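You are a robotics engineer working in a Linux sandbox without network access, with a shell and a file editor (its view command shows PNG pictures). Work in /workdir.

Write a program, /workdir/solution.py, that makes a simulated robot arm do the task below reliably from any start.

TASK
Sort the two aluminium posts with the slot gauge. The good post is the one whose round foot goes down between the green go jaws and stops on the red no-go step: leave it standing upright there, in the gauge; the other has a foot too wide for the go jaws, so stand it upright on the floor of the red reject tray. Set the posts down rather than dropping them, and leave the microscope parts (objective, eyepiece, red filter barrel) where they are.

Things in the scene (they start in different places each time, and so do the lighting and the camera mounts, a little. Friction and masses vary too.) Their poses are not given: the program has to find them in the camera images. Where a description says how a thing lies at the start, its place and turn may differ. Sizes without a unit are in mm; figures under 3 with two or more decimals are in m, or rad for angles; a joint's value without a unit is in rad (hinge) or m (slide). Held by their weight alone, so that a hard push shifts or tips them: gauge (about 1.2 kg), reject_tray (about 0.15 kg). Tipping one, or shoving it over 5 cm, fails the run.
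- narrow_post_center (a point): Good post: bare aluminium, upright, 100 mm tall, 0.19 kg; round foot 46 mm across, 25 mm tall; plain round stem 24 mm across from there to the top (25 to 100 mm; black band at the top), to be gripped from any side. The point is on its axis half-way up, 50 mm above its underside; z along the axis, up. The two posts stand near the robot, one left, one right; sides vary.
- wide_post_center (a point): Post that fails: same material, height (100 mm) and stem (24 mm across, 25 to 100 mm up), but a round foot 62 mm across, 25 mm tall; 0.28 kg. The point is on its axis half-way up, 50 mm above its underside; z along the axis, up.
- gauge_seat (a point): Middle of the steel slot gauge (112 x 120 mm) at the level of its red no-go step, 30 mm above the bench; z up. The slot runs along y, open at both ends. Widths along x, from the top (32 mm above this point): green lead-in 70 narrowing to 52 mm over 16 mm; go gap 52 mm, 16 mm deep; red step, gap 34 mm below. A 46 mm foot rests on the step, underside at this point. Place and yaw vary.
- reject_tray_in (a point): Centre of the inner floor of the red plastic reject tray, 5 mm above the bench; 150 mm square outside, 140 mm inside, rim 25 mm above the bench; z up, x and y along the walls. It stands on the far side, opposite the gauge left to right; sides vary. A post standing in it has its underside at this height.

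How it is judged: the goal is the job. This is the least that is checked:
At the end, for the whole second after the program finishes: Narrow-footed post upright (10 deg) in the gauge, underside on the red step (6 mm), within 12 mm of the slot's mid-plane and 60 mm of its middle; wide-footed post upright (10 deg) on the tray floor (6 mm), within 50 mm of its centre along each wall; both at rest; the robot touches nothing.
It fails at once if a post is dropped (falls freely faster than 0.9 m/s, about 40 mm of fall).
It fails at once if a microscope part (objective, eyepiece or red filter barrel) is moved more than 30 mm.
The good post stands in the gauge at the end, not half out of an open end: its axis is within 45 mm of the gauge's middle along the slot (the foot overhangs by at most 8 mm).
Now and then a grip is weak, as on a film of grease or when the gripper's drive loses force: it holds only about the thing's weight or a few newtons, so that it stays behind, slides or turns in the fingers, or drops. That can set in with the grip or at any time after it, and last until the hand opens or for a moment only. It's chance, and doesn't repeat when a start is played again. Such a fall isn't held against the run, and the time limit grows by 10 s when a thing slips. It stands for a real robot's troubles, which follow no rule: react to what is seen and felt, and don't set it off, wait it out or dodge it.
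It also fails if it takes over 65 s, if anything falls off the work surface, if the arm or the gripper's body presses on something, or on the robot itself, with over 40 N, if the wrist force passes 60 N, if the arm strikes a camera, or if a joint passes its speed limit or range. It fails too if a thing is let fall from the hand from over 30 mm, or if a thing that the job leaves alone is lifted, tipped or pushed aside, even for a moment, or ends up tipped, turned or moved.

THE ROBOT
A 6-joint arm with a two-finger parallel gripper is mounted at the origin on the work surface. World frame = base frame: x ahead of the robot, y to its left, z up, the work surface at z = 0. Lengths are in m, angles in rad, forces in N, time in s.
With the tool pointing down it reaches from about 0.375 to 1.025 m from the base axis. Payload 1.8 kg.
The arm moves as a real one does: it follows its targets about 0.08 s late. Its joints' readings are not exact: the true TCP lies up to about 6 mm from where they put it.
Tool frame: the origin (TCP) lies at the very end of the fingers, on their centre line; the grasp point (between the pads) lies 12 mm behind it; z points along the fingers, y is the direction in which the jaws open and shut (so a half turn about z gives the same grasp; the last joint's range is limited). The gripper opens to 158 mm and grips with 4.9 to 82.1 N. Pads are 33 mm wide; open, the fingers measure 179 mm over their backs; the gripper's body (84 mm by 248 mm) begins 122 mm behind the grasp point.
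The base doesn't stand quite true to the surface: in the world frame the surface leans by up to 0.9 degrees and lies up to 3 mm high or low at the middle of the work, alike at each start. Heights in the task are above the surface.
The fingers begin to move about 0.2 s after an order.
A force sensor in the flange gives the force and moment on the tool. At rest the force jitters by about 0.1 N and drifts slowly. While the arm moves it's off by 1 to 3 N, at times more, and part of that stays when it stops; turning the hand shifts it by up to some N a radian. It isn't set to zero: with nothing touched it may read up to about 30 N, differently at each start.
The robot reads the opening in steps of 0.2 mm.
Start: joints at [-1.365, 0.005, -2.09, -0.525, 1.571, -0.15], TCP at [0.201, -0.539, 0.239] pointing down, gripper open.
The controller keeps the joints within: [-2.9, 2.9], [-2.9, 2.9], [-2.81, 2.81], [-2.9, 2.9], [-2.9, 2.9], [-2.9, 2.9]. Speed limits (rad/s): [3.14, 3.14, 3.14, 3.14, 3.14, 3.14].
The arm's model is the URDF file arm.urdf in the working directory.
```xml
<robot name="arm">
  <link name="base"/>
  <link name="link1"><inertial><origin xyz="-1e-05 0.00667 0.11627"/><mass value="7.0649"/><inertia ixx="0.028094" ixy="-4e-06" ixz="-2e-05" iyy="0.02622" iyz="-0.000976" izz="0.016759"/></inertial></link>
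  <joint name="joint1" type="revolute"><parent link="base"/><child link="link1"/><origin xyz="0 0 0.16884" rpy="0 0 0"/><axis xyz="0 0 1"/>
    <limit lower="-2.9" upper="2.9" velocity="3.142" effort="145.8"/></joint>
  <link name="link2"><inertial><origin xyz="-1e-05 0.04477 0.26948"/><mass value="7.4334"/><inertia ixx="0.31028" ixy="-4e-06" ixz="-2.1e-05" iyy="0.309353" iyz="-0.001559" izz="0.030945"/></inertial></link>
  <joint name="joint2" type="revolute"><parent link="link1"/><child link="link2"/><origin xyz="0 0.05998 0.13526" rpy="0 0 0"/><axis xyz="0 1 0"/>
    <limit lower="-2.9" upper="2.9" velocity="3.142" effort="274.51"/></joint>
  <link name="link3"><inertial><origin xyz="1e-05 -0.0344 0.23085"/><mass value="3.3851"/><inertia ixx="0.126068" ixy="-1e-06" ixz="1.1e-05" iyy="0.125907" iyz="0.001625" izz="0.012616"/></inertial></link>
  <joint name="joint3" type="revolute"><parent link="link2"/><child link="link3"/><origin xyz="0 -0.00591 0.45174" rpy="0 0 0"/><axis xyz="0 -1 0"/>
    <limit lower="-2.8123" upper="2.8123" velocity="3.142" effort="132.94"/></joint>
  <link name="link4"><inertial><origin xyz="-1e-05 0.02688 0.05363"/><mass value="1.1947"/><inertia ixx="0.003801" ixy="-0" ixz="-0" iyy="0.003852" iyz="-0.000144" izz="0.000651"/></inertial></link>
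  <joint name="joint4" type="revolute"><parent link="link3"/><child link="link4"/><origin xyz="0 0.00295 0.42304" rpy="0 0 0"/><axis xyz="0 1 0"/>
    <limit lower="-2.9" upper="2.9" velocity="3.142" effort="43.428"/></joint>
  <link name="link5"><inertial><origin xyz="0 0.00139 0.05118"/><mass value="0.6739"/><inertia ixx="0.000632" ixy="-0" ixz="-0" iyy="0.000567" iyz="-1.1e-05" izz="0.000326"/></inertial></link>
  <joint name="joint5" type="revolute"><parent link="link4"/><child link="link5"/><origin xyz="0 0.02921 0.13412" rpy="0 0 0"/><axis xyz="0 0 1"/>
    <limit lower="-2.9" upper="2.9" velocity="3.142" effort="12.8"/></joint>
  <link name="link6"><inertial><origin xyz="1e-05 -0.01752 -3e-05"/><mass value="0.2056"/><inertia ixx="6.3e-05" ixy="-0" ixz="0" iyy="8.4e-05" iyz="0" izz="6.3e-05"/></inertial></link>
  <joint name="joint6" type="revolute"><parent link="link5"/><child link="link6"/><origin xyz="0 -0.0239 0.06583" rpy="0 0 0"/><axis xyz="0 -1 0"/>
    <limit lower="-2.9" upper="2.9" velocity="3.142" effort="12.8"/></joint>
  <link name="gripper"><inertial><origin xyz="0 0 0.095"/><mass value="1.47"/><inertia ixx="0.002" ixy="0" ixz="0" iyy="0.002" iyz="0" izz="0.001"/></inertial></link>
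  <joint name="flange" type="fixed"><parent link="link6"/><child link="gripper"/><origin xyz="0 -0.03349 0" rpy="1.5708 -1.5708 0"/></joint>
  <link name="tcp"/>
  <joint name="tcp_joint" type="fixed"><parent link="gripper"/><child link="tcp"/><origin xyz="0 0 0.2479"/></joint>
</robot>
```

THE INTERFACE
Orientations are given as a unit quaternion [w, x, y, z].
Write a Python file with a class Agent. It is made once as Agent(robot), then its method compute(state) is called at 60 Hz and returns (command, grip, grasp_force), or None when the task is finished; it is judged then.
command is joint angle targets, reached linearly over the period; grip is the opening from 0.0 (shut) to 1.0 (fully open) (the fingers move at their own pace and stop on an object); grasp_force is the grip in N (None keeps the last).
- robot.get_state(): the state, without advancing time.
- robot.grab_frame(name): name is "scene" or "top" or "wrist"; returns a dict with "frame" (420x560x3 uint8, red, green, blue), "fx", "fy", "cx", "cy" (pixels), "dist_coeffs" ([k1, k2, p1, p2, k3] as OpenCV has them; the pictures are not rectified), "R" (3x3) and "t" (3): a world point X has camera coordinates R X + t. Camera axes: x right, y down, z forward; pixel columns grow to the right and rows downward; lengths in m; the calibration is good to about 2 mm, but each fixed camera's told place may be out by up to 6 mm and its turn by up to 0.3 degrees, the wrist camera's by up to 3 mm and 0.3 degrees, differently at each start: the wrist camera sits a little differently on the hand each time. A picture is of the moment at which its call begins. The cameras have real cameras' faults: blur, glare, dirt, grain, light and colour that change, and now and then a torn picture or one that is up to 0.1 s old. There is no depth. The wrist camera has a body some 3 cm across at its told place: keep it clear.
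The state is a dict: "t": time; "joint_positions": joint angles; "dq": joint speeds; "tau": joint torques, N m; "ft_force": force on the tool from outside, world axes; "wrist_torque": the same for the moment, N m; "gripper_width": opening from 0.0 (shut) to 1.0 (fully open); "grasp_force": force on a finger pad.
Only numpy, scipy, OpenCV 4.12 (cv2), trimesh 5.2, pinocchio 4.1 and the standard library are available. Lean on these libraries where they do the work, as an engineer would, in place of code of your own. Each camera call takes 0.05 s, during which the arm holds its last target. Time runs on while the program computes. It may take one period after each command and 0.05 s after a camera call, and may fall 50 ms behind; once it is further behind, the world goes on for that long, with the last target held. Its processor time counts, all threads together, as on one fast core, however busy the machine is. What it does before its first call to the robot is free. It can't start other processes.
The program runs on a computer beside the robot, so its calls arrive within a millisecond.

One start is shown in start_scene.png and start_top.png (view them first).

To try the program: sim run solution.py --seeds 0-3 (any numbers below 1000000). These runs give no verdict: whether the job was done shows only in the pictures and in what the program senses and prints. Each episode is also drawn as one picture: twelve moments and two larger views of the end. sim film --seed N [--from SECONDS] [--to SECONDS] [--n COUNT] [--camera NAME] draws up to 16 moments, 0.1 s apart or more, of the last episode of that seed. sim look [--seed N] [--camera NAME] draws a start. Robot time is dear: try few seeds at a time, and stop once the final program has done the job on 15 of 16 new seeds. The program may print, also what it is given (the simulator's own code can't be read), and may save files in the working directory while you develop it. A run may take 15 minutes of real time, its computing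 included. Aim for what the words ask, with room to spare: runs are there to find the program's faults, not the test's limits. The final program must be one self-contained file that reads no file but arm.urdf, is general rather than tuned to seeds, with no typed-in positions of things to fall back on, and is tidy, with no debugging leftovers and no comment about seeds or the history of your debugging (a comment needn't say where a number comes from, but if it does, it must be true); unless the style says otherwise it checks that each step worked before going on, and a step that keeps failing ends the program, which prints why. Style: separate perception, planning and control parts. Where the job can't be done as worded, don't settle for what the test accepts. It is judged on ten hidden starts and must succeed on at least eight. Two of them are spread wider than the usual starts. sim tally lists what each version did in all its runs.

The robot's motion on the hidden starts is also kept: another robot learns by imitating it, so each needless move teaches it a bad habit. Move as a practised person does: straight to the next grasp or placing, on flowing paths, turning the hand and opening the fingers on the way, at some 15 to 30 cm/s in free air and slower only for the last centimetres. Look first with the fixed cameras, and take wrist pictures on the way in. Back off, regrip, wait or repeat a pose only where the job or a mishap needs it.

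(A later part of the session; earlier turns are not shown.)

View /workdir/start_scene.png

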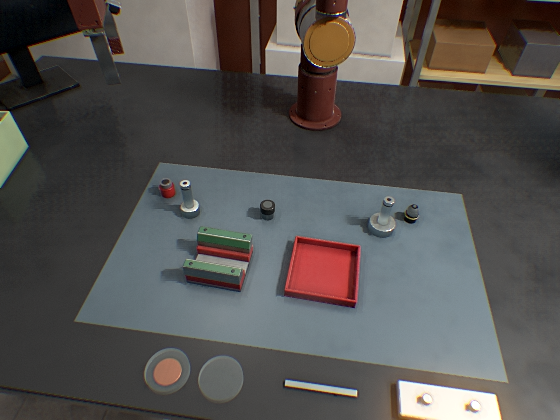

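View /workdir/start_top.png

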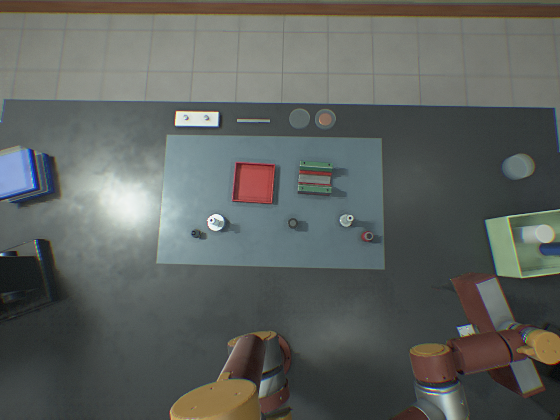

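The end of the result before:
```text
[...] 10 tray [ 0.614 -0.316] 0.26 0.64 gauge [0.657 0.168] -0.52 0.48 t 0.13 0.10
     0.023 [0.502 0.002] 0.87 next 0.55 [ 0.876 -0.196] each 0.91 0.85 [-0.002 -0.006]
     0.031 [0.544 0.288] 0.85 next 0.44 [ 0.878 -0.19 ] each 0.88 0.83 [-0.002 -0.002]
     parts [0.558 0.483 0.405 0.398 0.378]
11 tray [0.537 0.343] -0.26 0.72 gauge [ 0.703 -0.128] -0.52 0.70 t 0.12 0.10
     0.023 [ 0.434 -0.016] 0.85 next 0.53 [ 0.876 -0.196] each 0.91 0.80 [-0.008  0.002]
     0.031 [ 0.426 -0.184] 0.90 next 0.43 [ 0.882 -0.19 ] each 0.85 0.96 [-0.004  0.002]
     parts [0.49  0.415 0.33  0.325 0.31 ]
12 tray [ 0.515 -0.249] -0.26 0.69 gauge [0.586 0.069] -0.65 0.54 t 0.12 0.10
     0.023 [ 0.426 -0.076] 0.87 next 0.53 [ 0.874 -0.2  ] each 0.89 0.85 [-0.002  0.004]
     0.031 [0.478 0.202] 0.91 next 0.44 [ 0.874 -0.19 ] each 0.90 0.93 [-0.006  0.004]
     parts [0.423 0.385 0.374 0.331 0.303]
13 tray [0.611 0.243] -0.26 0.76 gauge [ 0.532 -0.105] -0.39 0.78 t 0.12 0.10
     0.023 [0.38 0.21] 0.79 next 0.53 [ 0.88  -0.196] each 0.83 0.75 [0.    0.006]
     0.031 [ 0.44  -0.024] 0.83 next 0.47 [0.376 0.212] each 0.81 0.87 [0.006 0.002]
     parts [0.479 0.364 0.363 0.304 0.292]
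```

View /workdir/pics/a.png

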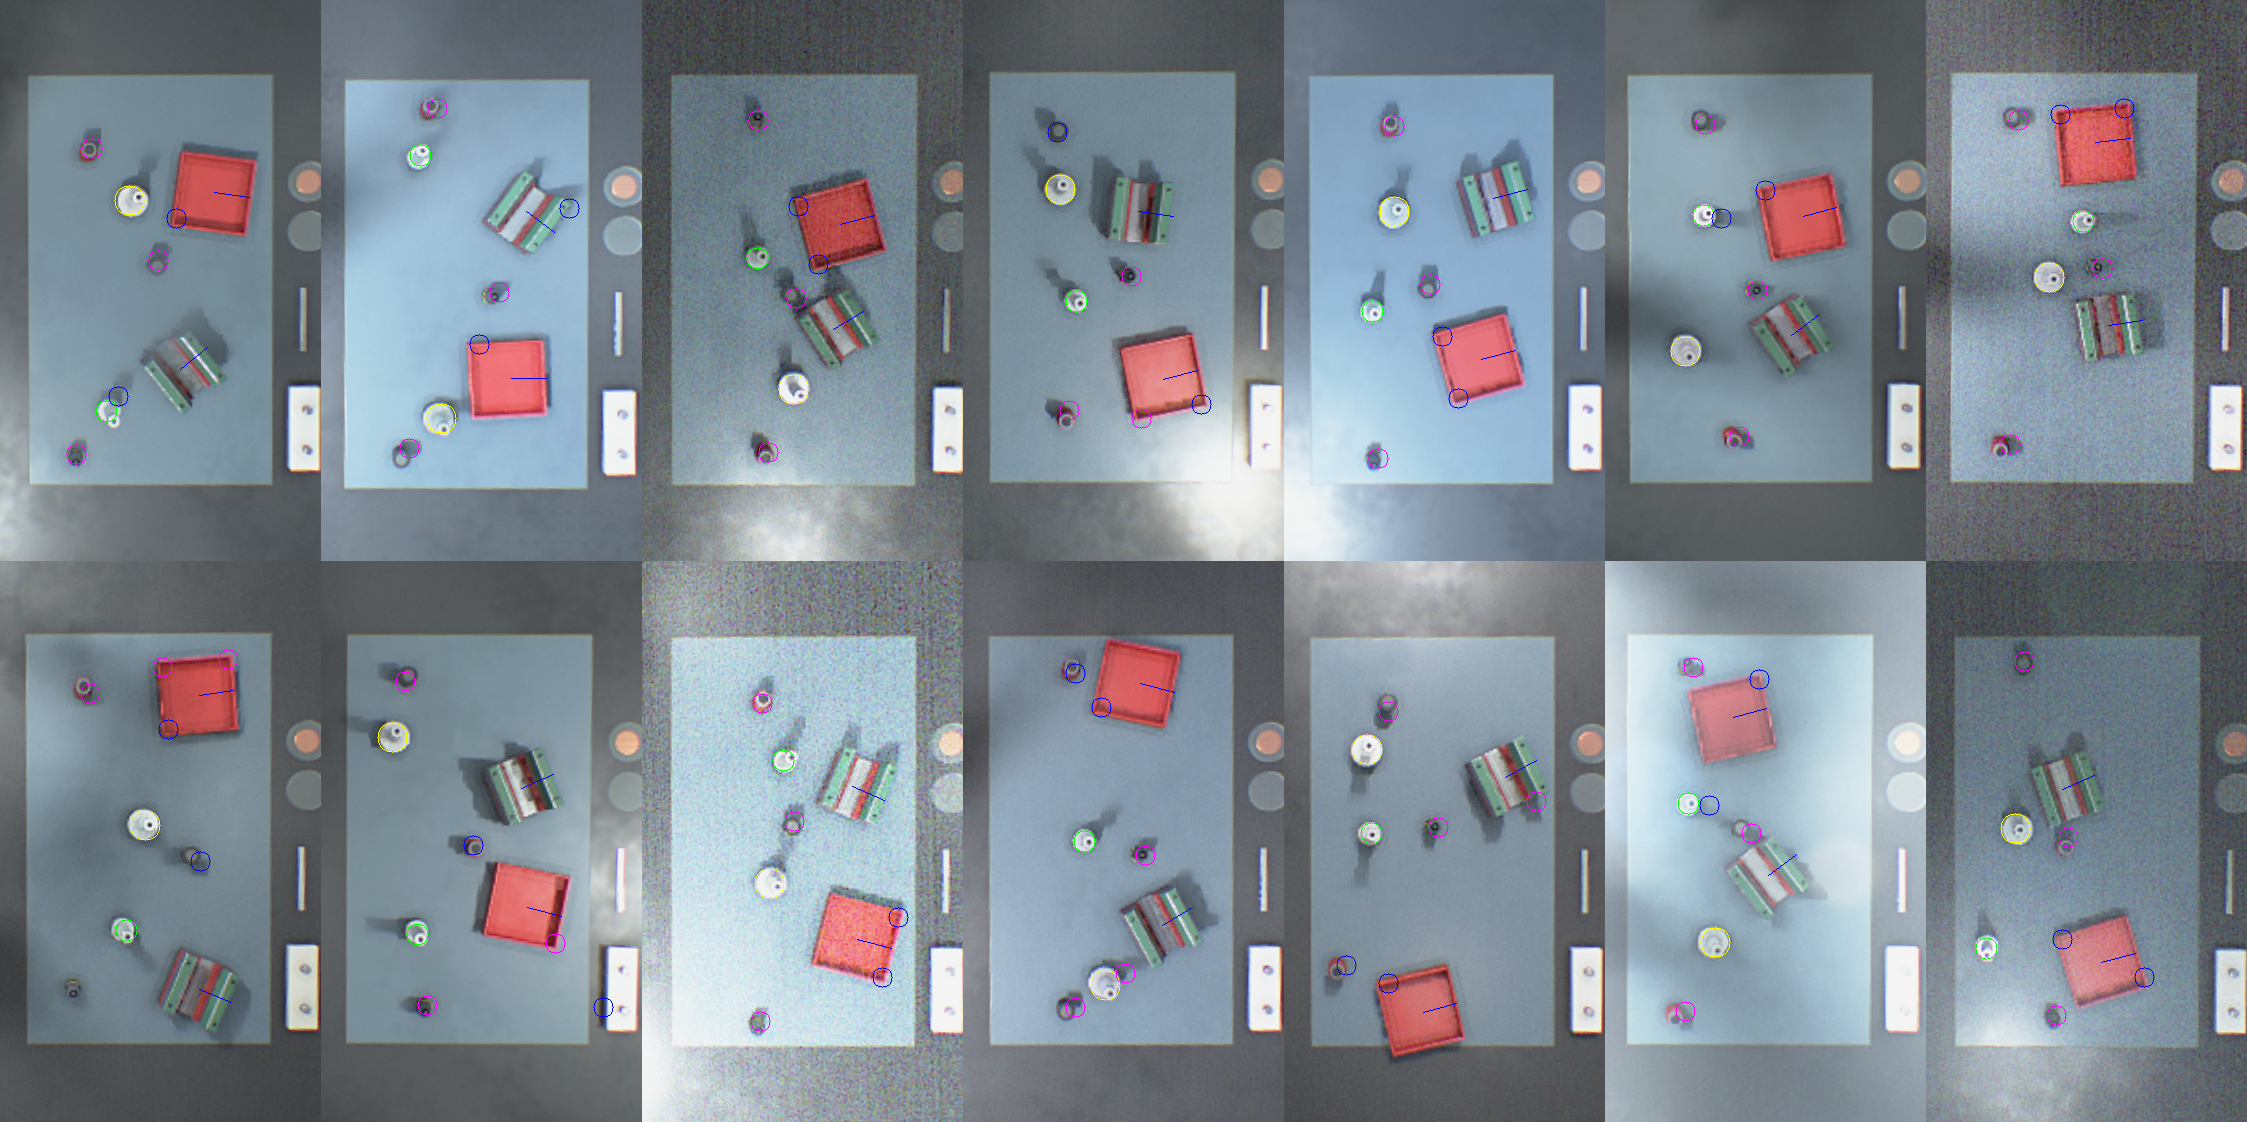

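```bash
cd /workdir; cat > x_body.py <<'E'
import pickle,os
DOWN=np.diag([1.,-1,-1])
class Kin:
    def __init__(s):
        s.m=pin.buildModelFromUrdf('arm.urdf'); s.d=s.m.createData(); s.f=s.m.getFrameId('tcp')
    def fk(s,q):
        pin.framesForwardKinematics(s.m,s.d,q); T=s.d.oMf[s.f]
        return np.r_[T.translation,pin.rpy.matrixToRpy(T.rotation@DOWN)]
    def ik(s,p,q):
        R=pin.rpy.rpyToMatrix(p[3:])@DOWN
        for _ in range(10):
            pin.framesForwardKinematics(s.m,s.d,q); T=s.d.oMf[s.f]
            e=np.r_[p[:3]-T.translation,pin.log3(R@T.rotation.T)]
            if np.abs(e).max()<1e-6: break
            J=pin.computeFrameJacobian(s.m,s.d,q,s.f,pin.LOCAL_WORLD_ALIGNED)
            q=q+np.linalg.solve(J.T@J+1e-6*np.eye(6),J.T@e)
        return q
class Agent:
    def __init__(s,r):
        s.r=r; s.k=Kin(); s.g=s.run(); s.log=[]; s.pics=[]; s.grip=1.0
    def compute(s,st):
        s.st=st
        try: next(s.g)
        except StopIteration:
            pickle.dump((s.log,s.pics),open('data/x%d.pkl'%len([f for f in os.listdir('data') if f[0]=='x']),'wb')); return None
        s.q=s.k.ik(s.p,s.q); s.log.append((st,s.p.copy(),s.q.copy(),s.k.fk(st['joint_positions']),s.grip))
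        return s.q,s.grip,40.
    def pic(s):
        f=s.r.grab_frame('wrist'); s.pics.append((s.st,f,s.k.fk(s.st['joint_positions']))); return View(f)
    def go(s,p,T,pics=(),guard=None):
        p0=s.p.copy(); t0=s.st['t']; pics=list(pics); f0=s.st['ft_force']
        while True:
            u=min(1,(s.st['t']-t0+PERIOD)/T); s.p=p0+(np.array(p)-p0)*(u**3*(10-15*u+6*u*u))
            if guard and np.linalg.norm(s.st['ft_force']-f0)>guard: return
            yield
            if pics and u>=pics[0]: pics.pop(0); s.pic(); s.st=s.r.get_state()
            if u>=1: return
    def run(s):
        V=[View(s.r.grab_frame(n)) for n in('top','scene')]
        ga=find_gauge(V); g=Grid.workspace(0.002); ss=[post_scores(v,g)[NARROW] for v in V]; P=g.blend(ss,g.peak(g.agree(ss))[0])
        s.q=s.st['joint_positions'].copy(); s.p=s.k.fk(s.q); yield
        yield from s.go(s.p,0.3)
        y=ga[1]-np.pi/2; s.grip=0.45
        yield from s.go([*P,0.15,0,0,y],2.5,(0.6,0.7,0.8))
        yield from s.go(s.p,0.3)
        g=Grid(P-0.06,P+0.06,0.001); P2,v=g.peak(post_scores(s.pic(),g)[NARROW]); print(P,P2,v,ga)
        yield from s.go([*P2,0.05,0,0,y],1.0,(0.4,0.6,1))
        s.grip=0; yield from s.go(s.p,1.2,(1,))
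        yield from s.go([*P2,0.14,0,0,y],0.8,(1,))
        G=ga[0]+P2-P
        yield from s.go([*G,0.14,0,0,y],1.5,(0.6,0.8))
        yield from s.go(s.p,0.4,(1,))
        yield from s.go([*G,0.07,0,0,y],2.5,(0.3,),guard=8)
        yield from s.go(s.p,0.4,(1,))
        s.grip=0.4; yield from s.go(s.p,0.8,(1,))
        yield from s.go([*G,0.17,0,0,y],0.8,(1,))
E
cat src/a_head.py src/b_see.py x_body.py > explore.py; sim run explore.py --seeds 0-1; sim run explore.py --seeds 3
cat > v2.py <<'E'
import pickle,cv2,numpy as np
ims=[]
for k in range(3):
    L,P=pickle.load(open(f'data/x{k}.pkl','rb'))
    ims.append(np.vstack([P[i][1]['frame'] for i in (1,3,7,11,13)]))
cv2.imwrite('pics/a.png',np.hstack(ims)[...,::-1])
E
python v2.py; python -c "import matplotlib"
```

View /workdir/pics/a.png

```text
seed 0: ran (13.81 s, 0.17 s of it while the program computed)
  peaks (forces smoothed over 0.04 s; joint_speed as a share of its limit): {'wrist_N': 21.68, 'joint_speed': 0.88}
  printed:
    [0.4721217 0.262    ] [0.4791217 0.264    ] 0.8060212135314941 (array([0.61935955, 0.17717977]), np.float64(-0.654498469497873), 0.5926650762557983)
seed 1: ran (13.91 s, 0.17 s of it while the program computed)
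  peaks (forces smoothed over 0.04 s; joint_speed as a share of its limit): {'wrist_N': 13.45, 'joint_speed': 0.26}
  printed:
    [ 0.45878962 -0.25078962] [ 0.46278962 -0.25278962] 0.8118884563446045 (array([ 0.67086384, -0.13793192]), np.float64(0.6544984694978746), 0.7550854682922363)
seed 0 drawn, picture: /workdir/pics/film_16_0.png
seed 1 drawn, picture: /workdir/pics/film_16_1.png
2 run
seed 3: ran (13.76 s, 0.17 s of it while the program computed)
  peaks (forces smoothed over 0.04 s; joint_speed as a share of its limit): {'wrist_N': 14.5, 'joint_speed': 0.49}
  printed:
    [0.48695093 0.04295093] [0.48995093 0.04595093] 0.821157693862915 (array([ 0.60771978, -0.135     ]), np.float64(0.13089969389957568), 0.834039568901062)
seed 3 drawn, picture: /workdir/pics/film_17_3.png
1 run
Traceback (most recent call last):
  File "<string>", line 1, in <module>
    import matplotlib
ModuleNotFoundError: No module named 'matplotlib'
```

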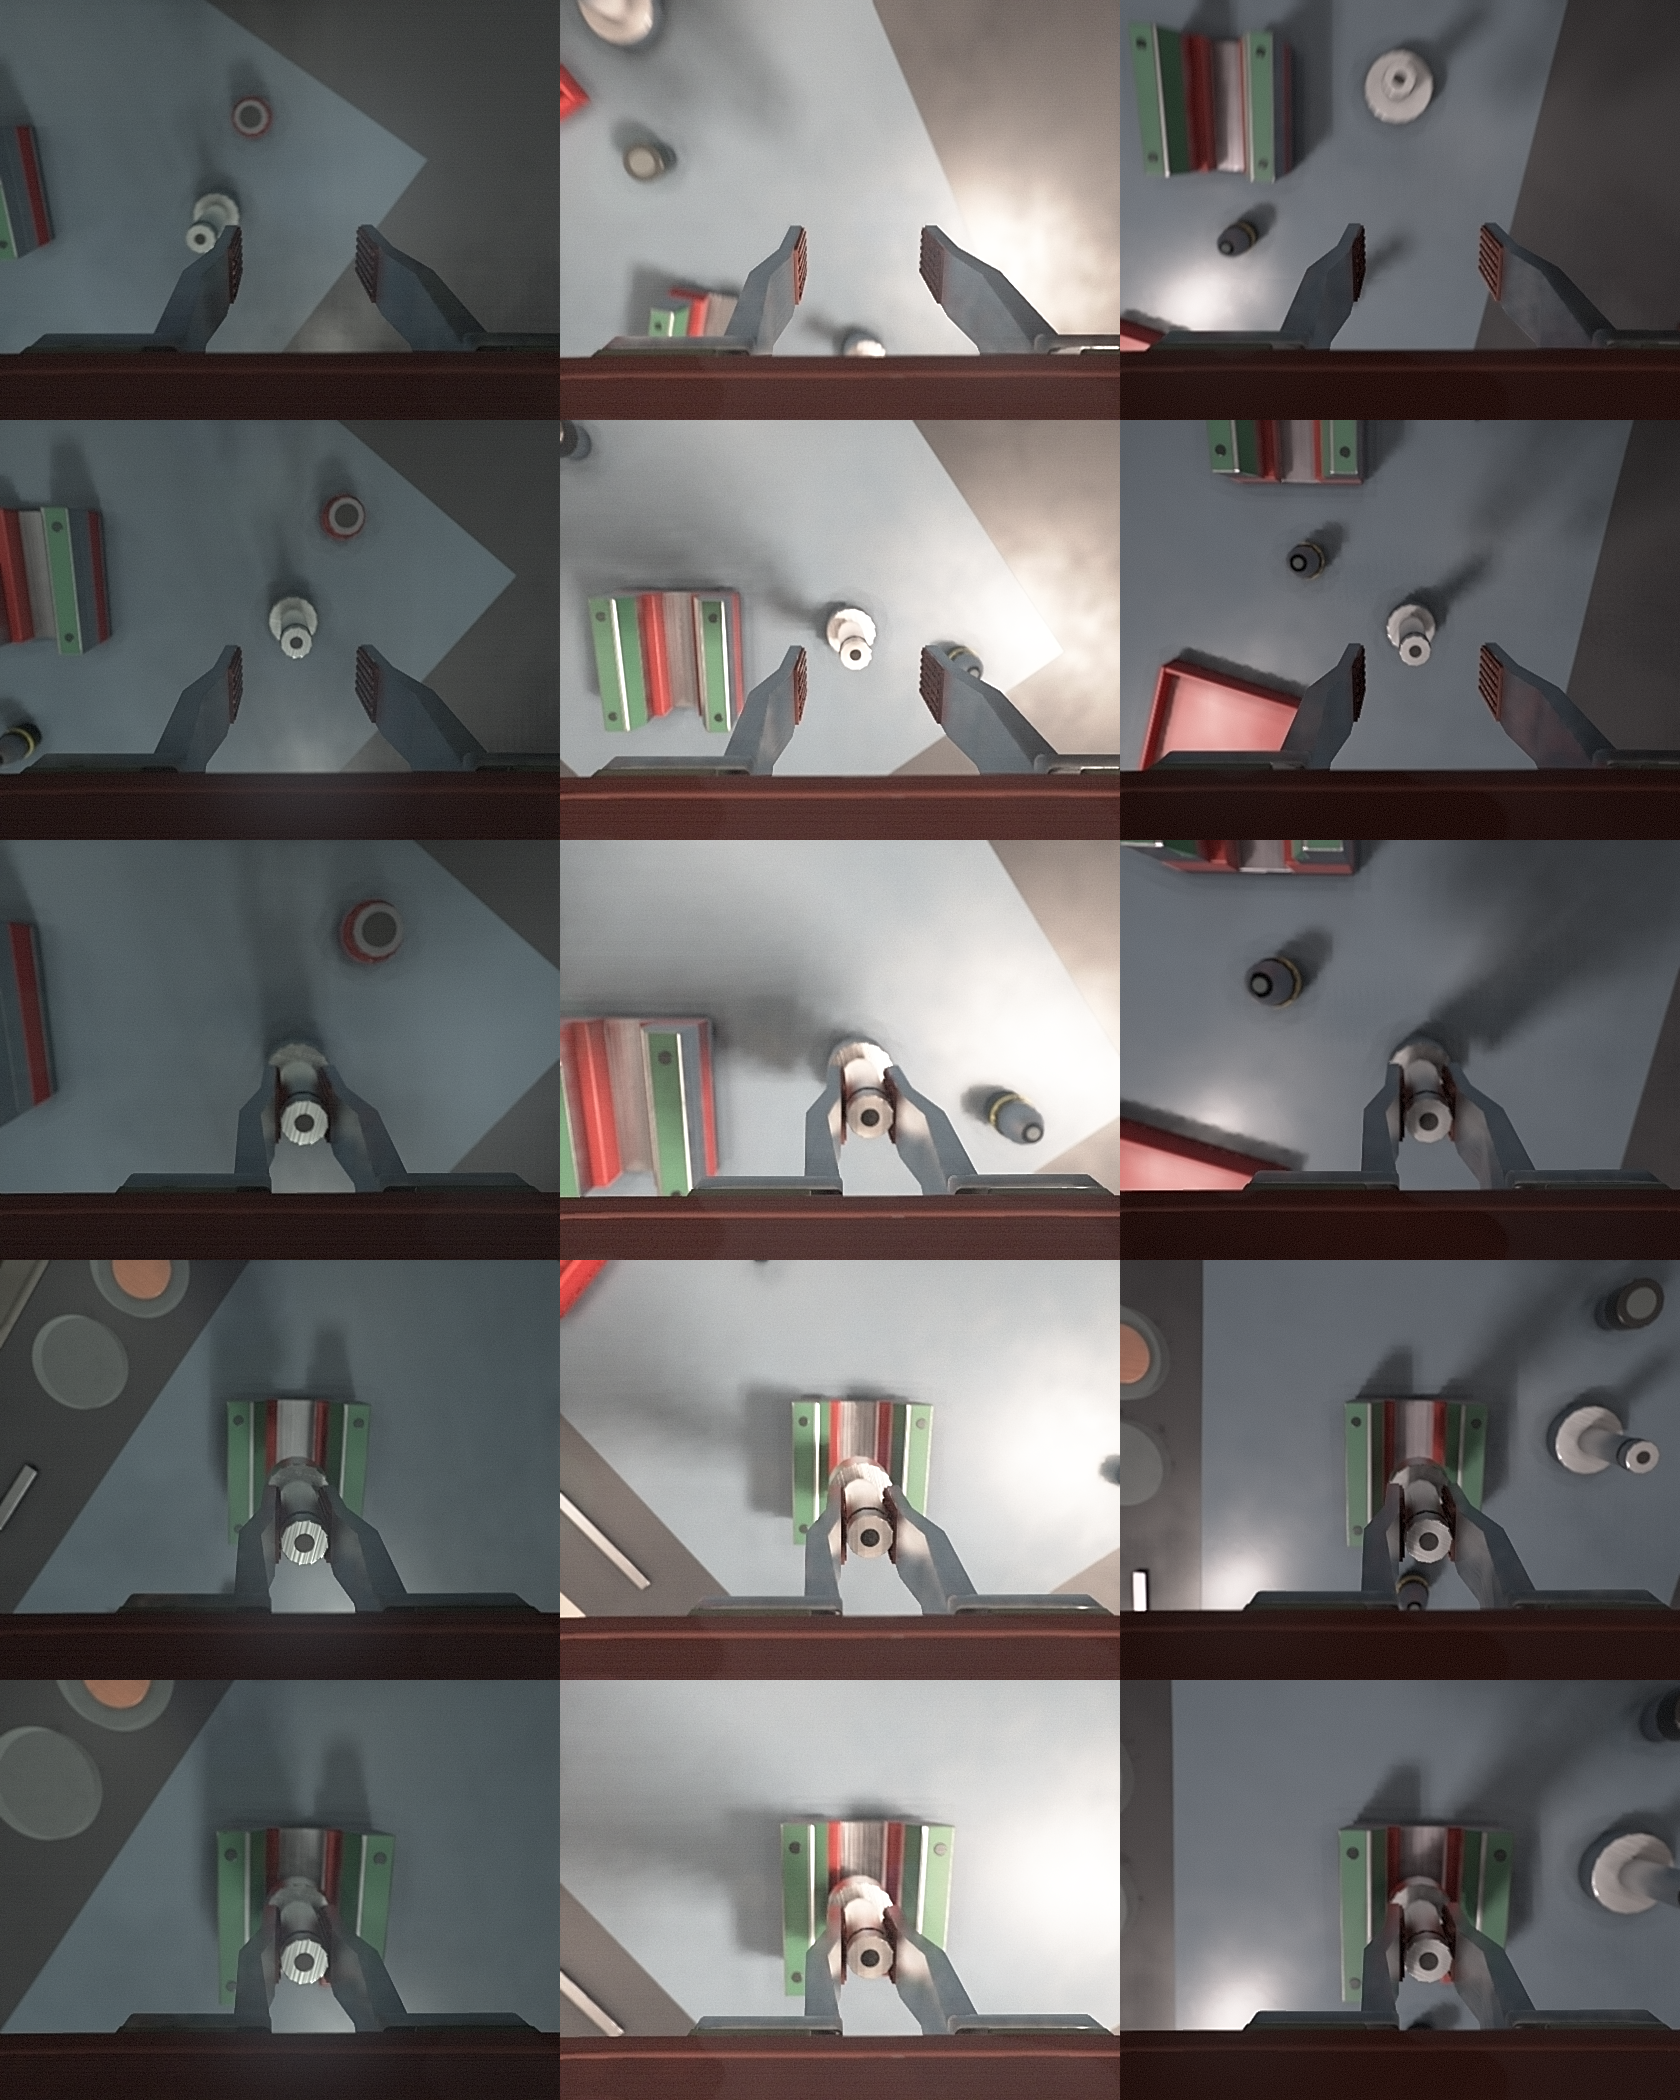

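```bash
cd /workdir; cat > t2.py <<'E'
import pickle
exec(open('src/a_head.py').read()+open('src/b_see.py').read())
np.set_printoptions(precision=1,suppress=True,linewidth=200,floatmode='fixed')
L,P=pickle.load(open('data/x2.pkl','rb'))
for i,(st,p,q,m,g) in enumerate(L):
    if i%8==0 or 10.1<st['t']<10.6 or 2.1<st['t']<2.5: print('%.2f'%st['t'],p[:3]*1e3,(m-p)[:3]*1e3,np.degrees(m-p)[3:],'F',st['ft_force']-L[0][0]['ft_force'],'w %.1f gf %.1f'%(st['gripper_width']*158,st['grasp_force']),g,'%.2f'%st['dq'][0])
ims=[]
for k in range(3):
    L,P=pickle.load(open(f'data/x{k}.pkl','rb')); st,f,m=P[11]; v=View(f)
    Rz=turn_z(m[5]+np.pi/2); v.t=v.t+v.R@[*m[:2],0]; v.R=v.R@Rz
    a=v.plan(Grid((-.075,-.075),(.075,.075),0.00025),0.062)
    b=v.plan(Grid((-.03,-.03),(.03,.03),0.0001),m[2]+0.05)
    ims.append(np.vstack([a,b]))
cv2.imwrite('pics/a.png',np.hstack(ims)[...,::-1].astype(np.uint8))
E
python t2.py
```

View /workdir/pics/a.png

```text
0.00 [ 199.5 -532.1  231.9] [0.0 0.0 0.0] [0.0 0.0 0.0] F [0.0 0.0 0.0] w 158.1 gf 0.0 1.0 -0.01
0.41 [ 199.5 -532.1  231.9] [-0.4  2.2 -2.4] [0.0 0.3 0.0] F [-0.1  0.9 -1.6] w 158.1 gf 0.0 1.0 0.00
0.54 [ 199.5 -532.1  231.9] [-0.3  1.5 -1.5] [0.0 0.1 0.0] F [ 0.0 -0.8  1.2] w 158.1 gf 0.0 1.0 0.01
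0.68 [ 199.6 -531.9  231.9] [-0.7  2.3 -2.8] [ 0.0  0.3 -0.0] F [-0.3  0.3 -1.4] w 158.1 gf 0.0 0.45 0.01
0.81 [ 201.1 -528.8  231.5] [-2.3 -0.9 -1.6] [0.0 0.2 0.1] F [-0.5  0.2 -2.3] w 158.1 gf 0.0 0.45 -0.00
0.94 [ 205.8 -519.5  230.1] [-5.3 -9.4  3.0] [-0.1 -0.1 -0.0] F [-0.9 -1.9  0.5] w 130.2 gf 0.0 0.45 0.08
1.07 [ 214.7 -501.7  227.6] [ -8.4 -12.4   1.4] [-0.0  0.3  0.1] F [-1.1 -0.7 -1.9] w 91.0 gf 0.0 0.45 0.17
1.21 [ 228.2 -474.6  223.7] [-10.9 -19.1   2.7] [-0.1  0.2  0.3] F [-0.8 -1.6 -0.5] w 72.4 gf 0.0 0.45 0.27
1.34 [ 246.4 -438.3  218.6] [-13.7 -25.3   3.8] [-0.1  0.1  0.5] F [-0.1 -1.3  1.0] w 71.2 gf 0.0 0.45 0.39
1.48 [ 268.6 -393.9  212.2] [-16.4 -30.9   4.9] [-0.1  0.1  0.6] F [ 0.9 -1.0 -0.6] w 71.2 gf 0.0 0.45 0.54
1.61 [ 294.1 -342.9  205.0] [-18.5 -35.4   5.8] [-0.1  0.1  0.7] F [-1.4 -1.8  1.9] w 71.2 gf 0.0 0.45 0.71
1.74 [ 321.7 -287.5  197.1] [-19.9 -38.4   6.5] [-0.0  0.0  0.8] F [ 1.5 -2.8  1.0] w 71.2 gf 0.0 0.45 0.89
1.88 [ 350.4 -230.2  188.9] [-20.4 -39.8   7.0] [-0.0 -0.0  0.8] F [ 0.7 -1.6 -2.3] w 71.2 gf 0.0 0.45 1.04
2.01 [ 378.7 -173.5  180.8] [-20.0 -39.2   7.2] [ 0.0 -0.1  0.8] F [-0.7  1.1 -0.7] w 71.2 gf 0.0 0.45 1.12
2.11 [ 408.6 -113.7  172.3] [-28.4 -57.0  11.5] [ 0.3 -0.2  1.2] F [-2.1  1.3  0.7] w 71.2 gf 0.0 0.45 1.14
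2.17 [ 411.7 -107.5  171.4] [-18.1 -37.1   9.6] [0.7 0.1 1.3] F [ 5.0 10.3 -2.0] w 71.2 gf 0.0 0.45 0.64
2.19 [ 414.8 -101.3  170.6] [-20.0 -39.8   9.7] [0.6 0.0 1.2] F [ 0.6  5.4 -2.6] w 71.2 gf 0.0 0.45 0.66
2.21 [417.8 -95.3 169.7] [-22.5 -44.7   9.9] [ 0.0 -0.6  0.7] F [ -9.1 -11.6  -0.7] w 71.2 gf 0.0 0.45 0.96
2.23 [420.8 -89.3 168.8] [-23.1 -47.1  10.1] [-0.3 -1.0  0.4] F [-11.2 -21.2   0.7] w 71.2 gf 0.0 0.45 1.22
2.24 [423.8 -83.5 168.0] [-20.5 -43.7  10.1] [ 0.0 -0.8  0.4] F [ -1.9 -12.9   2.1] w 71.2 gf 0.0 0.45 1.36
2.26 [426.6 -77.7 167.2] [-17.1 -37.3   9.8] [ 0.5 -0.2  0.6] F [9.3 2.8 0.5] w 71.2 gf 0.0 0.45 1.39
2.27 [429.4 -72.1 166.4] [-15.4 -32.2   9.2] [0.8 0.1 0.9] F [10.4 11.5  0.7] w 71.2 gf 0.0 0.45 1.27
2.29 [432.2 -66.6 165.6] [-15.7 -29.7   8.3] [0.7 0.2 0.9] F [ 6.1 10.5  1.2] w 71.2 gf 0.0 0.45 1.06
2.31 [434.9 -61.2 164.8] [-16.9 -29.3   7.2] [0.5 0.2 0.9] F [ 1.8  5.9 -0.9] w 71.2 gf 0.0 0.45 0.92
2.33 [437.5 -56.0 164.1] [-18.2 -30.0   6.0] [0.2 0.0 0.8] F [-1.3 -0.3 -1.0] w 71.2 gf 0.0 0.45 0.87
2.34 [440.1 -50.8 163.4] [-18.9 -30.2   5.0] [ 0.0 -0.0  0.7] F [-1.6 -3.2 -3.0] w 71.2 gf 0.0 0.45 0.88
2.36 [449.7 -31.6 160.6] [-25.9 -43.4   6.3] [-0.0  0.1  1.0] F [ 0.1 -2.0 -3.4] w 71.2 gf 0.0 0.45 0.92
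2.42 [451.9 -27.1 160.0] [-17.9 -24.7   4.2] [0.2 0.6 1.1] F [4.0 9.4 0.2] w 71.2 gf 0.0 0.45 0.48
2.44 [454.1 -22.8 159.4] [-18.8 -27.2   4.5] [0.1 0.4 1.0] F [-0.2  3.5 -0.3] w 71.2 gf 0.0 0.45 0.46
2.46 [456.2 -18.6 158.8] [-19.8 -31.4   4.8] [-0.1 -0.2  0.6] F [ -6.8 -10.8   1.0] w 71.2 gf 0.0 0.45 0.65
2.48 [458.2 -14.6 158.2] [-19.5 -33.0   5.0] [-0.3 -0.7  0.4] F [ -7.1 -17.9   0.5] w 71.2 gf 0.0 0.45 0.84
2.49 [460.1 -10.7 157.6] [-17.6 -29.7   4.9] [-0.1 -0.4  0.4] F [ -3.0 -10.9  -1.1] w 71.2 gf 0.0 0.45 0.93
2.51 [462.0  -6.9 157.1] [-15.2 -24.2   4.9] [0.2 0.1 0.5] F [ 3.0  2.8 -0.7] w 71.2 gf 0.0 0.45 0.94
2.69 [477.8  24.7 152.6] [-11.8 -14.2   2.8] [0.0 0.3 0.6] F [ 0.4  2.5 -1.9] w 71.2 gf 0.0 0.45 0.24
2.83 [484.0  37.0 150.8] [-7.5 -7.2  2.0] [0.0 0.1 0.3] F [-0.6 -0.3 -0.2] w 71.2 gf 0.0 0.45 0.21
2.96 [486.5  42.1 150.1] [-3.9 -1.9  1.1] [0.0 0.1 0.2] F [ 0.5 -0.2 -0.9] w 71.2 gf 0.0 0.45 0.09
3.09 [487.0  43.0 150.0] [-1.3  0.4  0.5] [0.0 0.1 0.0] F [-0.4  0.2 -0.7] w 71.2 gf 0.0 0.45 0.01
3.23 [487.0  43.0 150.0] [-0.7  0.1  0.1] [-0.0  0.0 -0.0] F [ 0.3 -0.7 -0.4] w 71.2 gf 0.0 0.45 0.00
3.36 [487.0  43.0 150.0] [-0.3  0.0  0.0] [-0.0  0.0 -0.0] F [-0.0 -0.8 -0.8] w 71.2 gf 0.0 0.45 0.00
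3.54 [487.0  43.0 147.3] [ 0.0 -0.1  2.6] [ 0.0 -0.0 -0.0] F [-0.7  0.1 -0.4] w 71.2 gf 0.0 0.45 0.00
3.67 [487.4  43.4 135.8] [ 3.7 -0.8 12.1] [ 0.4 -0.1 -0.0] F [-0.2 -0.4  0.5] w 71.2 gf 0.0 0.45 -0.00
3.81 [488.3  44.3 106.2] [ 3.7 -1.1 27.3] [ 0.5 -0.1 -0.0] F [0.8 0.8 0.1] w 71.2 gf 0.0 0.45 0.01
3.99 [489.0  45.0  81.7] [ 6.0 -1.4 21.9] [ 0.6 -0.2 -0.0] F [ 3.8 -1.0  0.6] w 71.2 gf 0.0 0.45 -0.05
4.17 [489.7  45.7  57.1] [ 5.9 -0.3 14.7] [ 0.5 -0.0  0.0] F [5.8 3.2 0.2] w 71.2 gf 0.0 0.45 -0.02
4.31 [489.9  45.9  50.5] [ 2.0 -0.5  3.6] [-0.1 -0.0 -0.0] F [-0.0 -0.0 -1.8] w 71.2 gf 0.0 0.45 -0.02
4.49 [490.0  46.0  50.0] [ 2.2 -1.0  0.7] [ 0.1 -0.1 -0.0] F [-0.4 -0.9  0.1] w 71.2 gf 0.0 0 0.00
4.62 [490.0  46.0  50.0] [ 1.0 -0.4  0.1] [ 0.0 -0.1 -0.0] F [-0.5 -0.1 -0.3] w 71.2 gf 0.0 0 0.01
4.76 [490.0  46.0  50.0] [ 0.4 -0.2 -0.2] [-0.0 -0.1  0.0] F [-0.1  0.2 -0.8] w 52.6 gf 0.0 0 0.00
4.89 [490.0  46.0  50.0] [-0.0 -0.1 -0.4] [-0.0 -0.0  0.0] F [-0.4  0.4  0.3] w 23.2 gf 40.0 0 0.00
5.03 [490.0  46.0  50.0] [ 0.0 -0.1 -0.4] [-0.0 -0.0  0.0] F [ 0.1 -0.2 -0.7] w 23.2 gf 40.0 0 0.00
5.16 [490.0  46.0  50.0] [-0.0 -0.1 -0.4] [-0.0 -0.0  0.0] F [ 0.2 -0.6 -0.7] w 23.2 gf 40.0 0 0.00
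5.29 [490.0  46.0  50.0] [-0.1 -0.1 -0.4] [-0.0 -0.0  0.0] F [ 0.3 -0.3 -0.5] w 23.2 gf 40.0 0 -0.00
5.42 [490.0  46.0  50.0] [-0.1 -0.0 -0.4] [-0.0 -0.0  0.0] F [-0.1 -0.1 -0.2] w 23.2 gf 40.0 0 0.00
5.56 [490.0  46.0  50.0] [-0.1  0.0 -0.4] [-0.0 -0.0  0.0] F [ 0.5 -0.4 -0.7] w 23.2 gf 40.0 0 0.00
5.74 [490.0  46.0  50.2] [-0.4  0.3 -0.6] [-0.0  0.0  0.0] F [ 0.3  0.1 -1.6] w 23.2 gf 40.0 0 0.00
5.88 [490.0  46.0  57.5] [-0.4  0.2 -6.5] [0.0 0.0 0.0] F [ 0.0  0.5 -3.4] w 23.2 gf 40.0 0 -0.00
6.01 [490.0  46.0  77.9] [ -4.6   0.6 -18.2] [-0.4  0.1  0.0] F [-1.8 -0.2 -5.1] w 23.2 gf 40.0 0 0.00
6.14 [490.0  46.0 105.5] [ -4.5   0.6 -22.3] [-0.3  0.1  0.0] F [ 0.1 -1.6 -2.8] w 23.2 gf 40.0 0 0.00
6.28 [490.0  46.0 128.6] [ -3.0   0.6 -17.1] [-0.0  0.0  0.0] F [-0.1  0.4 -2.3] w 23.2 gf 40.0 0 0.00
6.41 [490.0  46.0 139.1] [-2.0  0.5 -6.7] [ 0.2 -0.0  0.0] F [ 1.2  0.7 -1.3] w 23.2 gf 40.0 0 0.00
6.59 [490.0  45.9 140.0] [-2.3  0.5 -1.2] [-0.0  0.0  0.0] F [ 0.5 -0.0 -1.9] w 23.2 gf 40.0 0 -0.00
6.72 [491.8  43.3 140.0] [-3.0  3.2 -0.3] [0.0 0.0 0.0] F [ 0.4  0.5 -2.5] w 23.2 gf 40.0 0 -0.00
6.86 [498.0  34.1 140.0] [-4.9 10.5  1.5] [0.2 0.0 0.3] F [-0.7  2.2 -2.5] w 23.2 gf 40.0 0 -0.11
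6.99 [509.7  16.9 140.0] [-8.5 15.5  0.8] [0.1 0.0 0.3] F [ 0.6  0.9 -3.0] w 23.2 gf 40.0 0 -0.23
7.12 [526.0  -7.2 140.0] [-11.5  18.8   0.2] [0.0 0.0 0.2] F [ 0.6  0.9 -4.0] w 23.2 gf 40.0 0 -0.32
7.26 [545.3 -35.6 140.0] [-13.1  20.5  -0.1] [0.0 0.0 0.1] F [-0.2  0.2 -2.9] w 23.2 gf 40.0 0 -0.34
7.39 [565.3 -65.0 140.0] [-13.4  20.4  -0.4] [-0.0  0.0 -0.0] F [-0.6 -0.4 -3.1] w 23.2 gf 40.0 0 -0.33
7.58 [ 589.2 -100.3  140.0] [-14.1  20.8  -0.8] [-0.1  0.1  0.1] F [-5.7  3.1 -2.0] w 23.2 gf 40.0 0 -0.19
7.71 [ 601.5 -118.4  140.0] [-8.2  9.3 -0.9] [-0.1 -0.2 -0.2] F [-0.3 -4.6 -1.7] w 23.2 gf 40.0 0 -0.15
7.89 [ 609.7 -130.5  140.0] [-4.7  5.5 -1.6] [-0.2  0.1 -0.0] F [-1.6  0.6 -1.6] w 23.2 gf 40.0 0 -0.04
8.03 [ 610.7 -132.0  140.0] [-0.7 -0.4 -0.5] [-0.1 -0.1 -0.1] F [ 0.1 -1.6 -1.2] w 23.2 gf 40.0 0 0.00
8.16 [ 610.7 -132.0  140.0] [-0.4 -0.0 -0.5] [-0.1 -0.0 -0.0] F [-0.2 -0.6 -2.7] w 23.2 gf 40.0 0 -0.01
8.29 [ 610.7 -132.0  140.0] [-0.2  0.4 -0.4] [-0.0  0.0  0.0] F [ 0.2  0.3 -2.2] w 23.2 gf 40.0 0 -0.00
8.43 [ 610.7 -132.0  140.0] [-0.4  0.2 -0.5] [-0.1  0.0  0.0] F [ 0.2 -0.6 -2.2] w 23.2 gf 40.0 0 0.01
8.61 [ 610.7 -132.0  139.9] [-0.4  0.2 -0.5] [-0.1  0.0  0.0] F [ 0.2 -0.1 -2.9] w 23.2 gf 40.0 0 0.00
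8.74 [ 610.7 -132.0  139.4] [-0.4 -0.0  0.2] [-0.1 -0.0  0.0] F [ 0.1 -0.1 -2.5] w 23.2 gf 40.0 0 0.00
8.88 [ 610.7 -132.0  138.0] [-0.3 -0.0  1.5] [-0.1 -0.0  0.0] F [-0.4 -0.6 -2.1] w 23.2 gf 40.0 0 -0.00
9.01 [ 610.7 -132.0  135.6] [-0.8  0.3  1.8] [-0.2  0.1  0.0] F [-0.0 -0.1 -2.9] w 23.2 gf 40.0 0 -0.00
9.14 [ 610.7 -132.0  132.0] [ 1.8 -0.7  4.5] [ 0.1 -0.1  0.0] F [ 0.3 -0.6 -1.8] w 23.2 gf 40.0 0 -0.00
9.32 [ 610.7 -132.0  125.3] [ 1.0 -0.2  4.6] [ 0.0 -0.0  0.0] F [-0.4 -0.7 -2.6] w 23.2 gf 40.0 0 -0.00
9.46 [ 610.7 -132.0  119.4] [ 1.0 -0.3  5.0] [ 0.1 -0.0  0.0] F [ 0.0 -0.7 -1.5] w 23.2 gf 40.0 0 -0.00
9.59 [ 610.7 -132.0  112.8] [0.1 0.2 4.3] [-0.0  0.0  0.0] F [-0.5 -0.3 -1.5] w 23.2 gf 40.0 0 -0.00
9.72 [ 610.7 -132.0  105.9] [ 0.3 -0.0  4.8] [ 0.0 -0.0  0.0] F [ 0.1 -0.5 -1.8] w 23.2 gf 40.0 0 0.00
9.86 [ 610.7 -132.0   98.9] [ 0.1 -0.0  4.6] [-0.0  0.0  0.0] F [-0.3 -0.6 -2.1] w 23.2 gf 40.0 0 -0.00
9.99 [ 610.7 -132.0   92.2] [0.1 0.0 4.4] [-0.0  0.0  0.0] F [-0.0 -0.4 -3.0] w 23.2 gf 40.0 0 -0.00
10.11 [ 610.7 -132.0   86.8] [0.1 0.1 4.1] [-0.0  0.0  0.0] F [ 0.0  0.3 -2.5] w 23.2 gf 40.0 0 0.00
10.12 [ 610.7 -132.0   86.1] [0.1 0.1 4.0] [-0.0  0.0  0.0] F [-0.2  0.3 -2.2] w 23.2 gf 40.0 0 -0.00
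10.14 [ 610.7 -132.0   85.4] [0.1 0.1 3.9] [-0.0  0.0  0.0] F [-0.6  0.0 -2.0] w 23.2 gf 40.0 0 -0.00
10.16 [ 610.7 -132.0   84.7] [0.1 0.0 3.9] [-0.0  0.0  0.0] F [ 0.2 -0.4 -2.4] w 23.2 gf 40.0 0 -0.00
10.18 [ 610.7 -132.0   84.0] [0.1 0.0 3.8] [-0.0  0.0  0.0] F [-0.3 -0.3 -2.0] w 23.2 gf 40.0 0 -0.01
10.19 [ 610.7 -132.0   83.3] [0.0 0.0 3.7] [-0.0  0.0  0.0] F [ 0.1 -0.2 -2.2] w 23.2 gf 40.0 0 -0.00
10.21 [ 610.7 -132.0   82.7] [0.1 0.0 3.6] [-0.0  0.0  0.0] F [ 0.1 -0.4 -2.0] w 23.2 gf 40.0 0 0.00
10.22 [ 610.7 -132.0   82.0] [0.1 0.0 3.6] [-0.0  0.0  0.0] F [ 0.4 -0.6 -1.8] w 23.2 gf 40.0 0 0.00
10.24 [ 610.7 -132.0   81.4] [0.1 0.0 3.5] [-0.0  0.0  0.0] F [ 0.7 -1.2 -2.2] w 23.2 gf 40.0 0 0.00
10.26 [ 610.7 -132.0   80.8] [0.1 0.0 3.4] [-0.0  0.0  0.0] F [ 0.2 -1.3 -1.7] w 23.2 gf 40.0 0 0.00
10.28 [ 610.7 -132.0   80.2] [0.1 0.1 3.3] [-0.0  0.0  0.0] F [ 0.5 -0.9 -2.2] w 23.2 gf 40.0 0 0.00
10.29 [ 610.7 -132.0   79.6] [0.1 0.1 3.3] [-0.0  0.0  0.0] F [-2.9  0.3  4.2] w 23.2 gf 40.0 0 0.00
10.31 [ 610.7 -132.0   79.1] [ 0.5 -0.2  3.7] [ 0.1 -0.1  0.0] F [-3.6 -1.0  6.5] w 23.2 gf 40.0 0 -0.00
10.32 [ 610.7 -132.0   79.1] [ 1.1 -0.3  3.8] [ 0.2 -0.1  0.0] F [-1.6 -0.4  1.0] w 23.2 gf 40.0 0 -0.00
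10.34 [ 610.7 -132.0   79.1] [ 1.7 -0.5  3.8] [ 0.2 -0.1  0.0] F [-1.7 -0.1  3.6] w 23.2 gf 40.0 0 0.00
10.36 [ 610.7 -132.0   79.1] [ 2.4 -0.8  3.7] [ 0.3 -0.2  0.0] F [-3.6  0.2 11.7] w 23.2 gf 40.0 0 0.00
10.38 [ 610.7 -132.0   79.1] [ 2.9 -0.9  3.7] [ 0.4 -0.2  0.0] F [-2.3  0.8  9.1] w 23.2 gf 40.0 0 -0.00
10.39 [ 610.7 -132.0   79.1] [ 3.2 -1.0  3.7] [ 0.4 -0.2  0.0] F [-2.2  1.2  9.3] w 23.2 gf 40.0 0 -0.00
10.41 [ 610.7 -132.0   79.1] [ 3.4 -1.1  3.7] [ 0.5 -0.2  0.0] F [-3.1  0.8 11.6] w 23.2 gf 40.0 0 -0.00
10.43 [ 610.7 -132.0   79.1] [ 3.5 -1.2  3.7] [ 0.5 -0.2  0.0] F [-3.6  0.7 11.2] w 23.2 gf 40.0 0 -0.00
10.44 [ 610.7 -132.0   79.1] [ 3.6 -1.2  3.7] [ 0.5 -0.2  0.0] F [-3.7  0.9 10.7] w 23.2 gf 40.0 0 0.00
10.46 [ 610.7 -132.0   79.1] [ 3.6 -1.2  3.7] [ 0.5 -0.3  0.0] F [-3.9  0.9 11.6] w 23.2 gf 40.0 0 0.00
10.47 [ 610.7 -132.0   79.1] [ 3.6 -1.2  3.7] [ 0.5 -0.3  0.0] F [-3.8  0.9 10.8] w 23.2 gf 40.0 0 0.00
10.49 [ 610.7 -132.0   79.1] [ 3.6 -1.2  3.7] [ 0.5 -0.3  0.0] F [-3.9  0.9 11.1] w 23.2 gf 40.0 0 -0.00
10.51 [ 610.7 -132.0   79.1] [ 3.6 -1.2  3.7] [ 0.5 -0.3  0.0] F [-3.3  0.9 10.9] w 23.2 gf 40.0 0 -0.00
10.53 [ 610.7 -132.0   79.1] [ 3.6 -1.2  3.7] [ 0.5 -0.3  0.0] F [-3.6  1.2 10.7] w 23.2 gf 40.0 0 -0.00
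10.54 [ 610.7 -132.0   79.1] [ 3.6 -1.2  3.7] [ 0.5 -0.3  0.0] F [-3.5  1.3 11.4] w 23.2 gf 40.0 0 -0.00
10.56 [ 610.7 -132.0   79.1] [ 3.6 -1.2  3.7] [ 0.5 -0.3  0.0] F [-3.6  1.4 11.0] w 23.2 gf 40.0 0 0.00
10.57 [ 610.7 -132.0   79.1] [ 3.6 -1.2  3.7] [ 0.5 -0.3  0.0] F [-3.6  1.3 10.8] w 23.2 gf 40.0 0 0.00
10.59 [ 610.7 -132.0   79.1] [ 3.6 -1.2  3.7] [ 0.5 -0.3  0.0] F [-3.6  1.2 10.8] w 23.2 gf 40.0 0 0.00
10.66 [ 610.7 -132.0   79.1] [ 3.6 -1.2  3.7] [ 0.5 -0.3  0.0] F [-3.5  1.0 11.1] w 23.2 gf 40.0 0 -0.00
10.84 [ 610.7 -132.0   79.1] [ 3.6 -1.2  3.7] [ 0.5 -0.3  0.0] F [-3.3  1.2 10.5] w 23.2 gf 40.0 0.4 0.00
10.97 [ 610.7 -132.0   79.1] [ 3.6 -1.1  3.6] [ 0.5 -0.2  0.0] F [ 1.0 -0.6  2.5] w 24.5 gf 0.0 0.4 0.00
11.11 [ 610.7 -132.0   79.1] [ 0.6 -0.1  0.2] [ 0.1 -0.1  0.0] F [-0.3 -0.2 -1.0] w 54.6 gf 0.0 0.4 0.01
11.24 [ 610.7 -132.0   79.1] [ 0.7 -0.3  0.3] [ 0.1 -0.1 -0.0] F [-0.4 -0.3 -0.8] w 62.7 gf 0.0 0.4 0.00
11.38 [ 610.7 -132.0   79.1] [ 1.1 -0.4  0.7] [ 0.2 -0.1  0.0] F [ 0.2 -0.1 -0.4] w 63.1 gf 0.0 0.4 -0.00
11.51 [ 610.7 -132.0   79.1] [ 0.8 -0.2  0.4] [ 0.1 -0.1  0.0] F [-0.2  0.1 -1.2] w 63.3 gf 0.0 0.4 -0.00
11.69 [ 610.7 -132.0   80.5] [ 0.5 -0.1 -1.2] [ 0.1 -0.0  0.0] F [-0.1  0.1 -0.9] w 63.3 gf 0.0 0.4 -0.00
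11.82 [ 610.7 -132.0   92.9] [ -3.2   1.1 -14.9] [-0.5  0.3 -0.0] F [ 0.7 -0.3 -3.3] w 63.3 gf 0.0 0.4 -0.01
11.96 [ 610.7 -132.0  117.5] [ -5.9   2.4 -25.2] [-0.8  0.4  0.0] F [ 0.2  1.2 -3.3] w 63.3 gf 0.0 0.4 -0.00
12.09 [ 610.7 -132.0  145.0] [ -3.8   1.6 -24.4] [-0.5  0.3  0.0] F [ 0.6  0.0 -1.1] w 63.3 gf 0.0 0.4 0.01
12.22 [ 610.7 -132.0  164.1] [ -2.6   1.0 -16.1] [-0.3  0.1  0.0] F [-0.8 -0.7  1.2] w 63.3 gf 0.0 0.4 0.00
12.36 [ 610.7 -132.0  169.9] [-1.9  0.8 -5.7] [-0.2  0.1  0.0] F [ 0.3 -0.3  0.3] w 63.3 gf 0.0 0.4 -0.00
```

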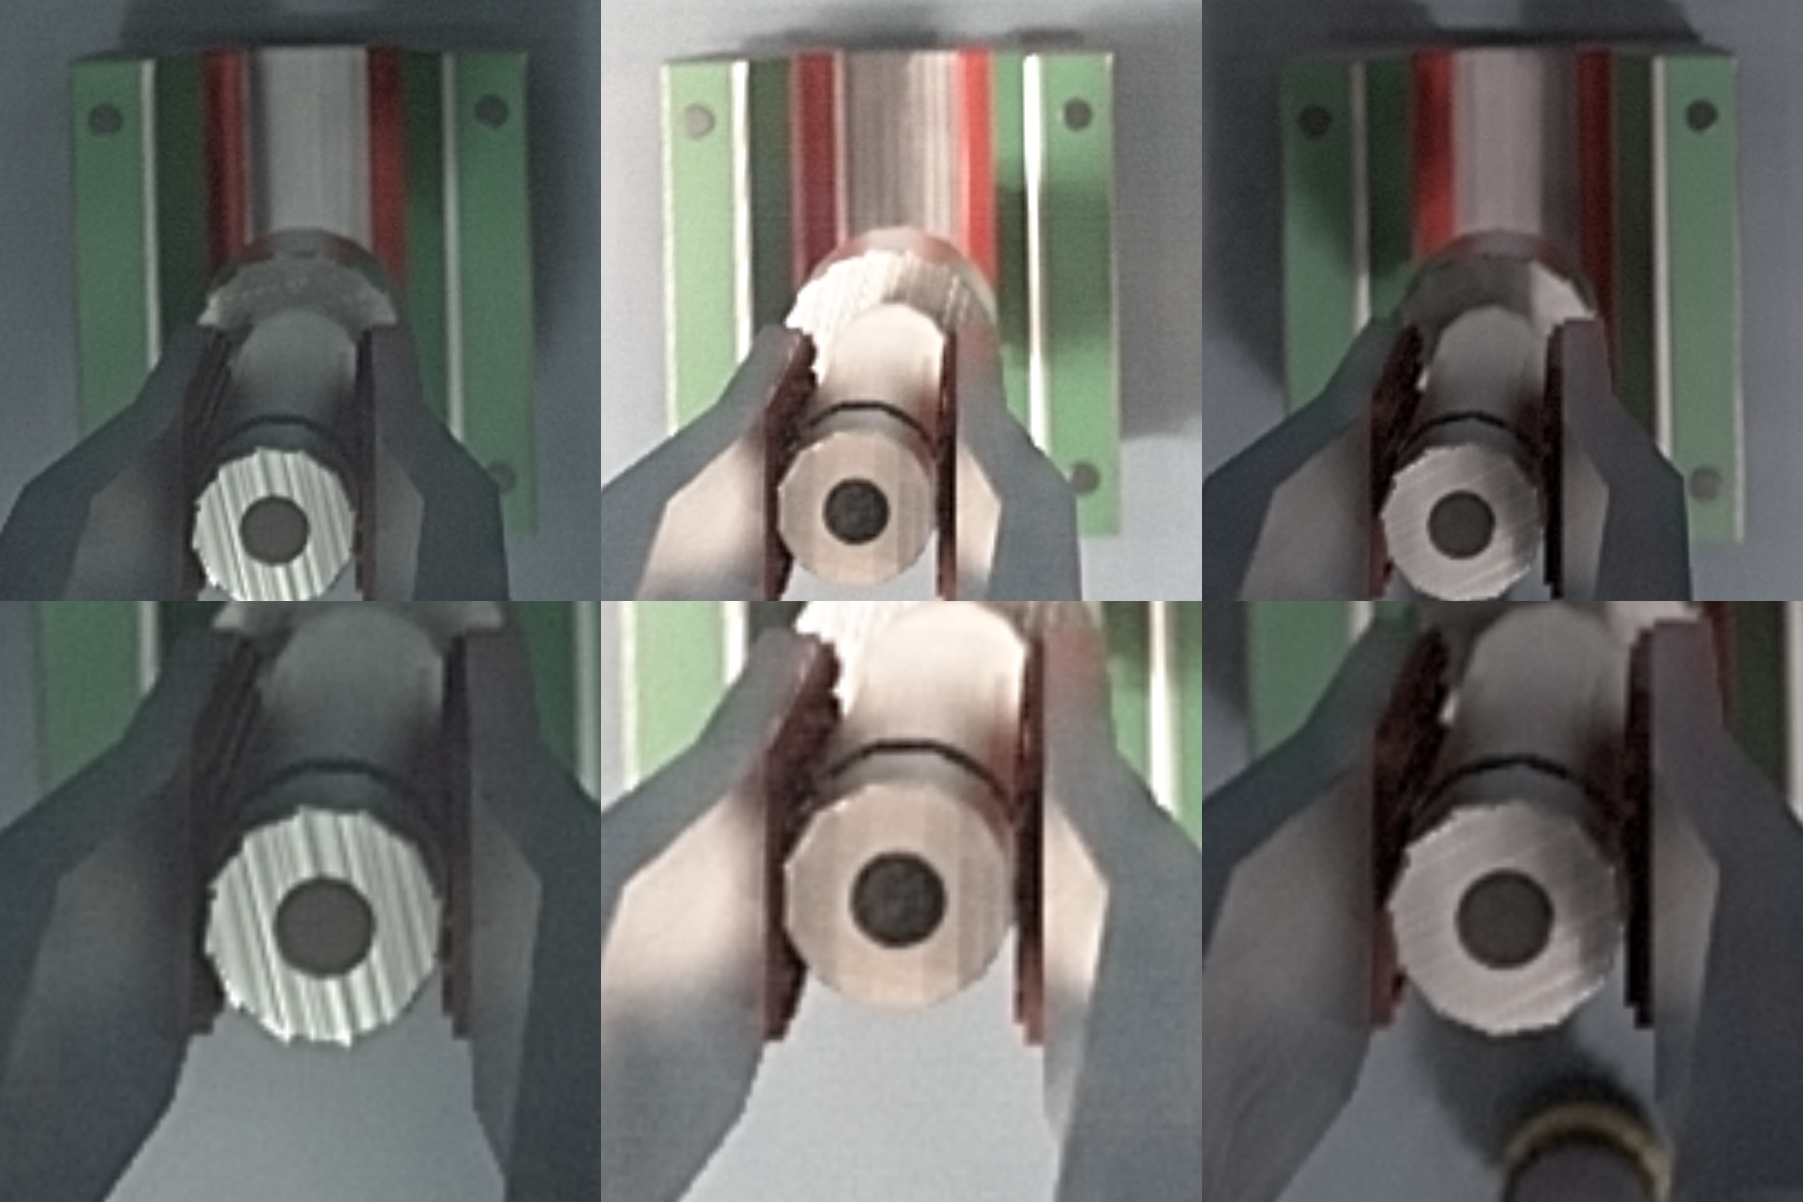

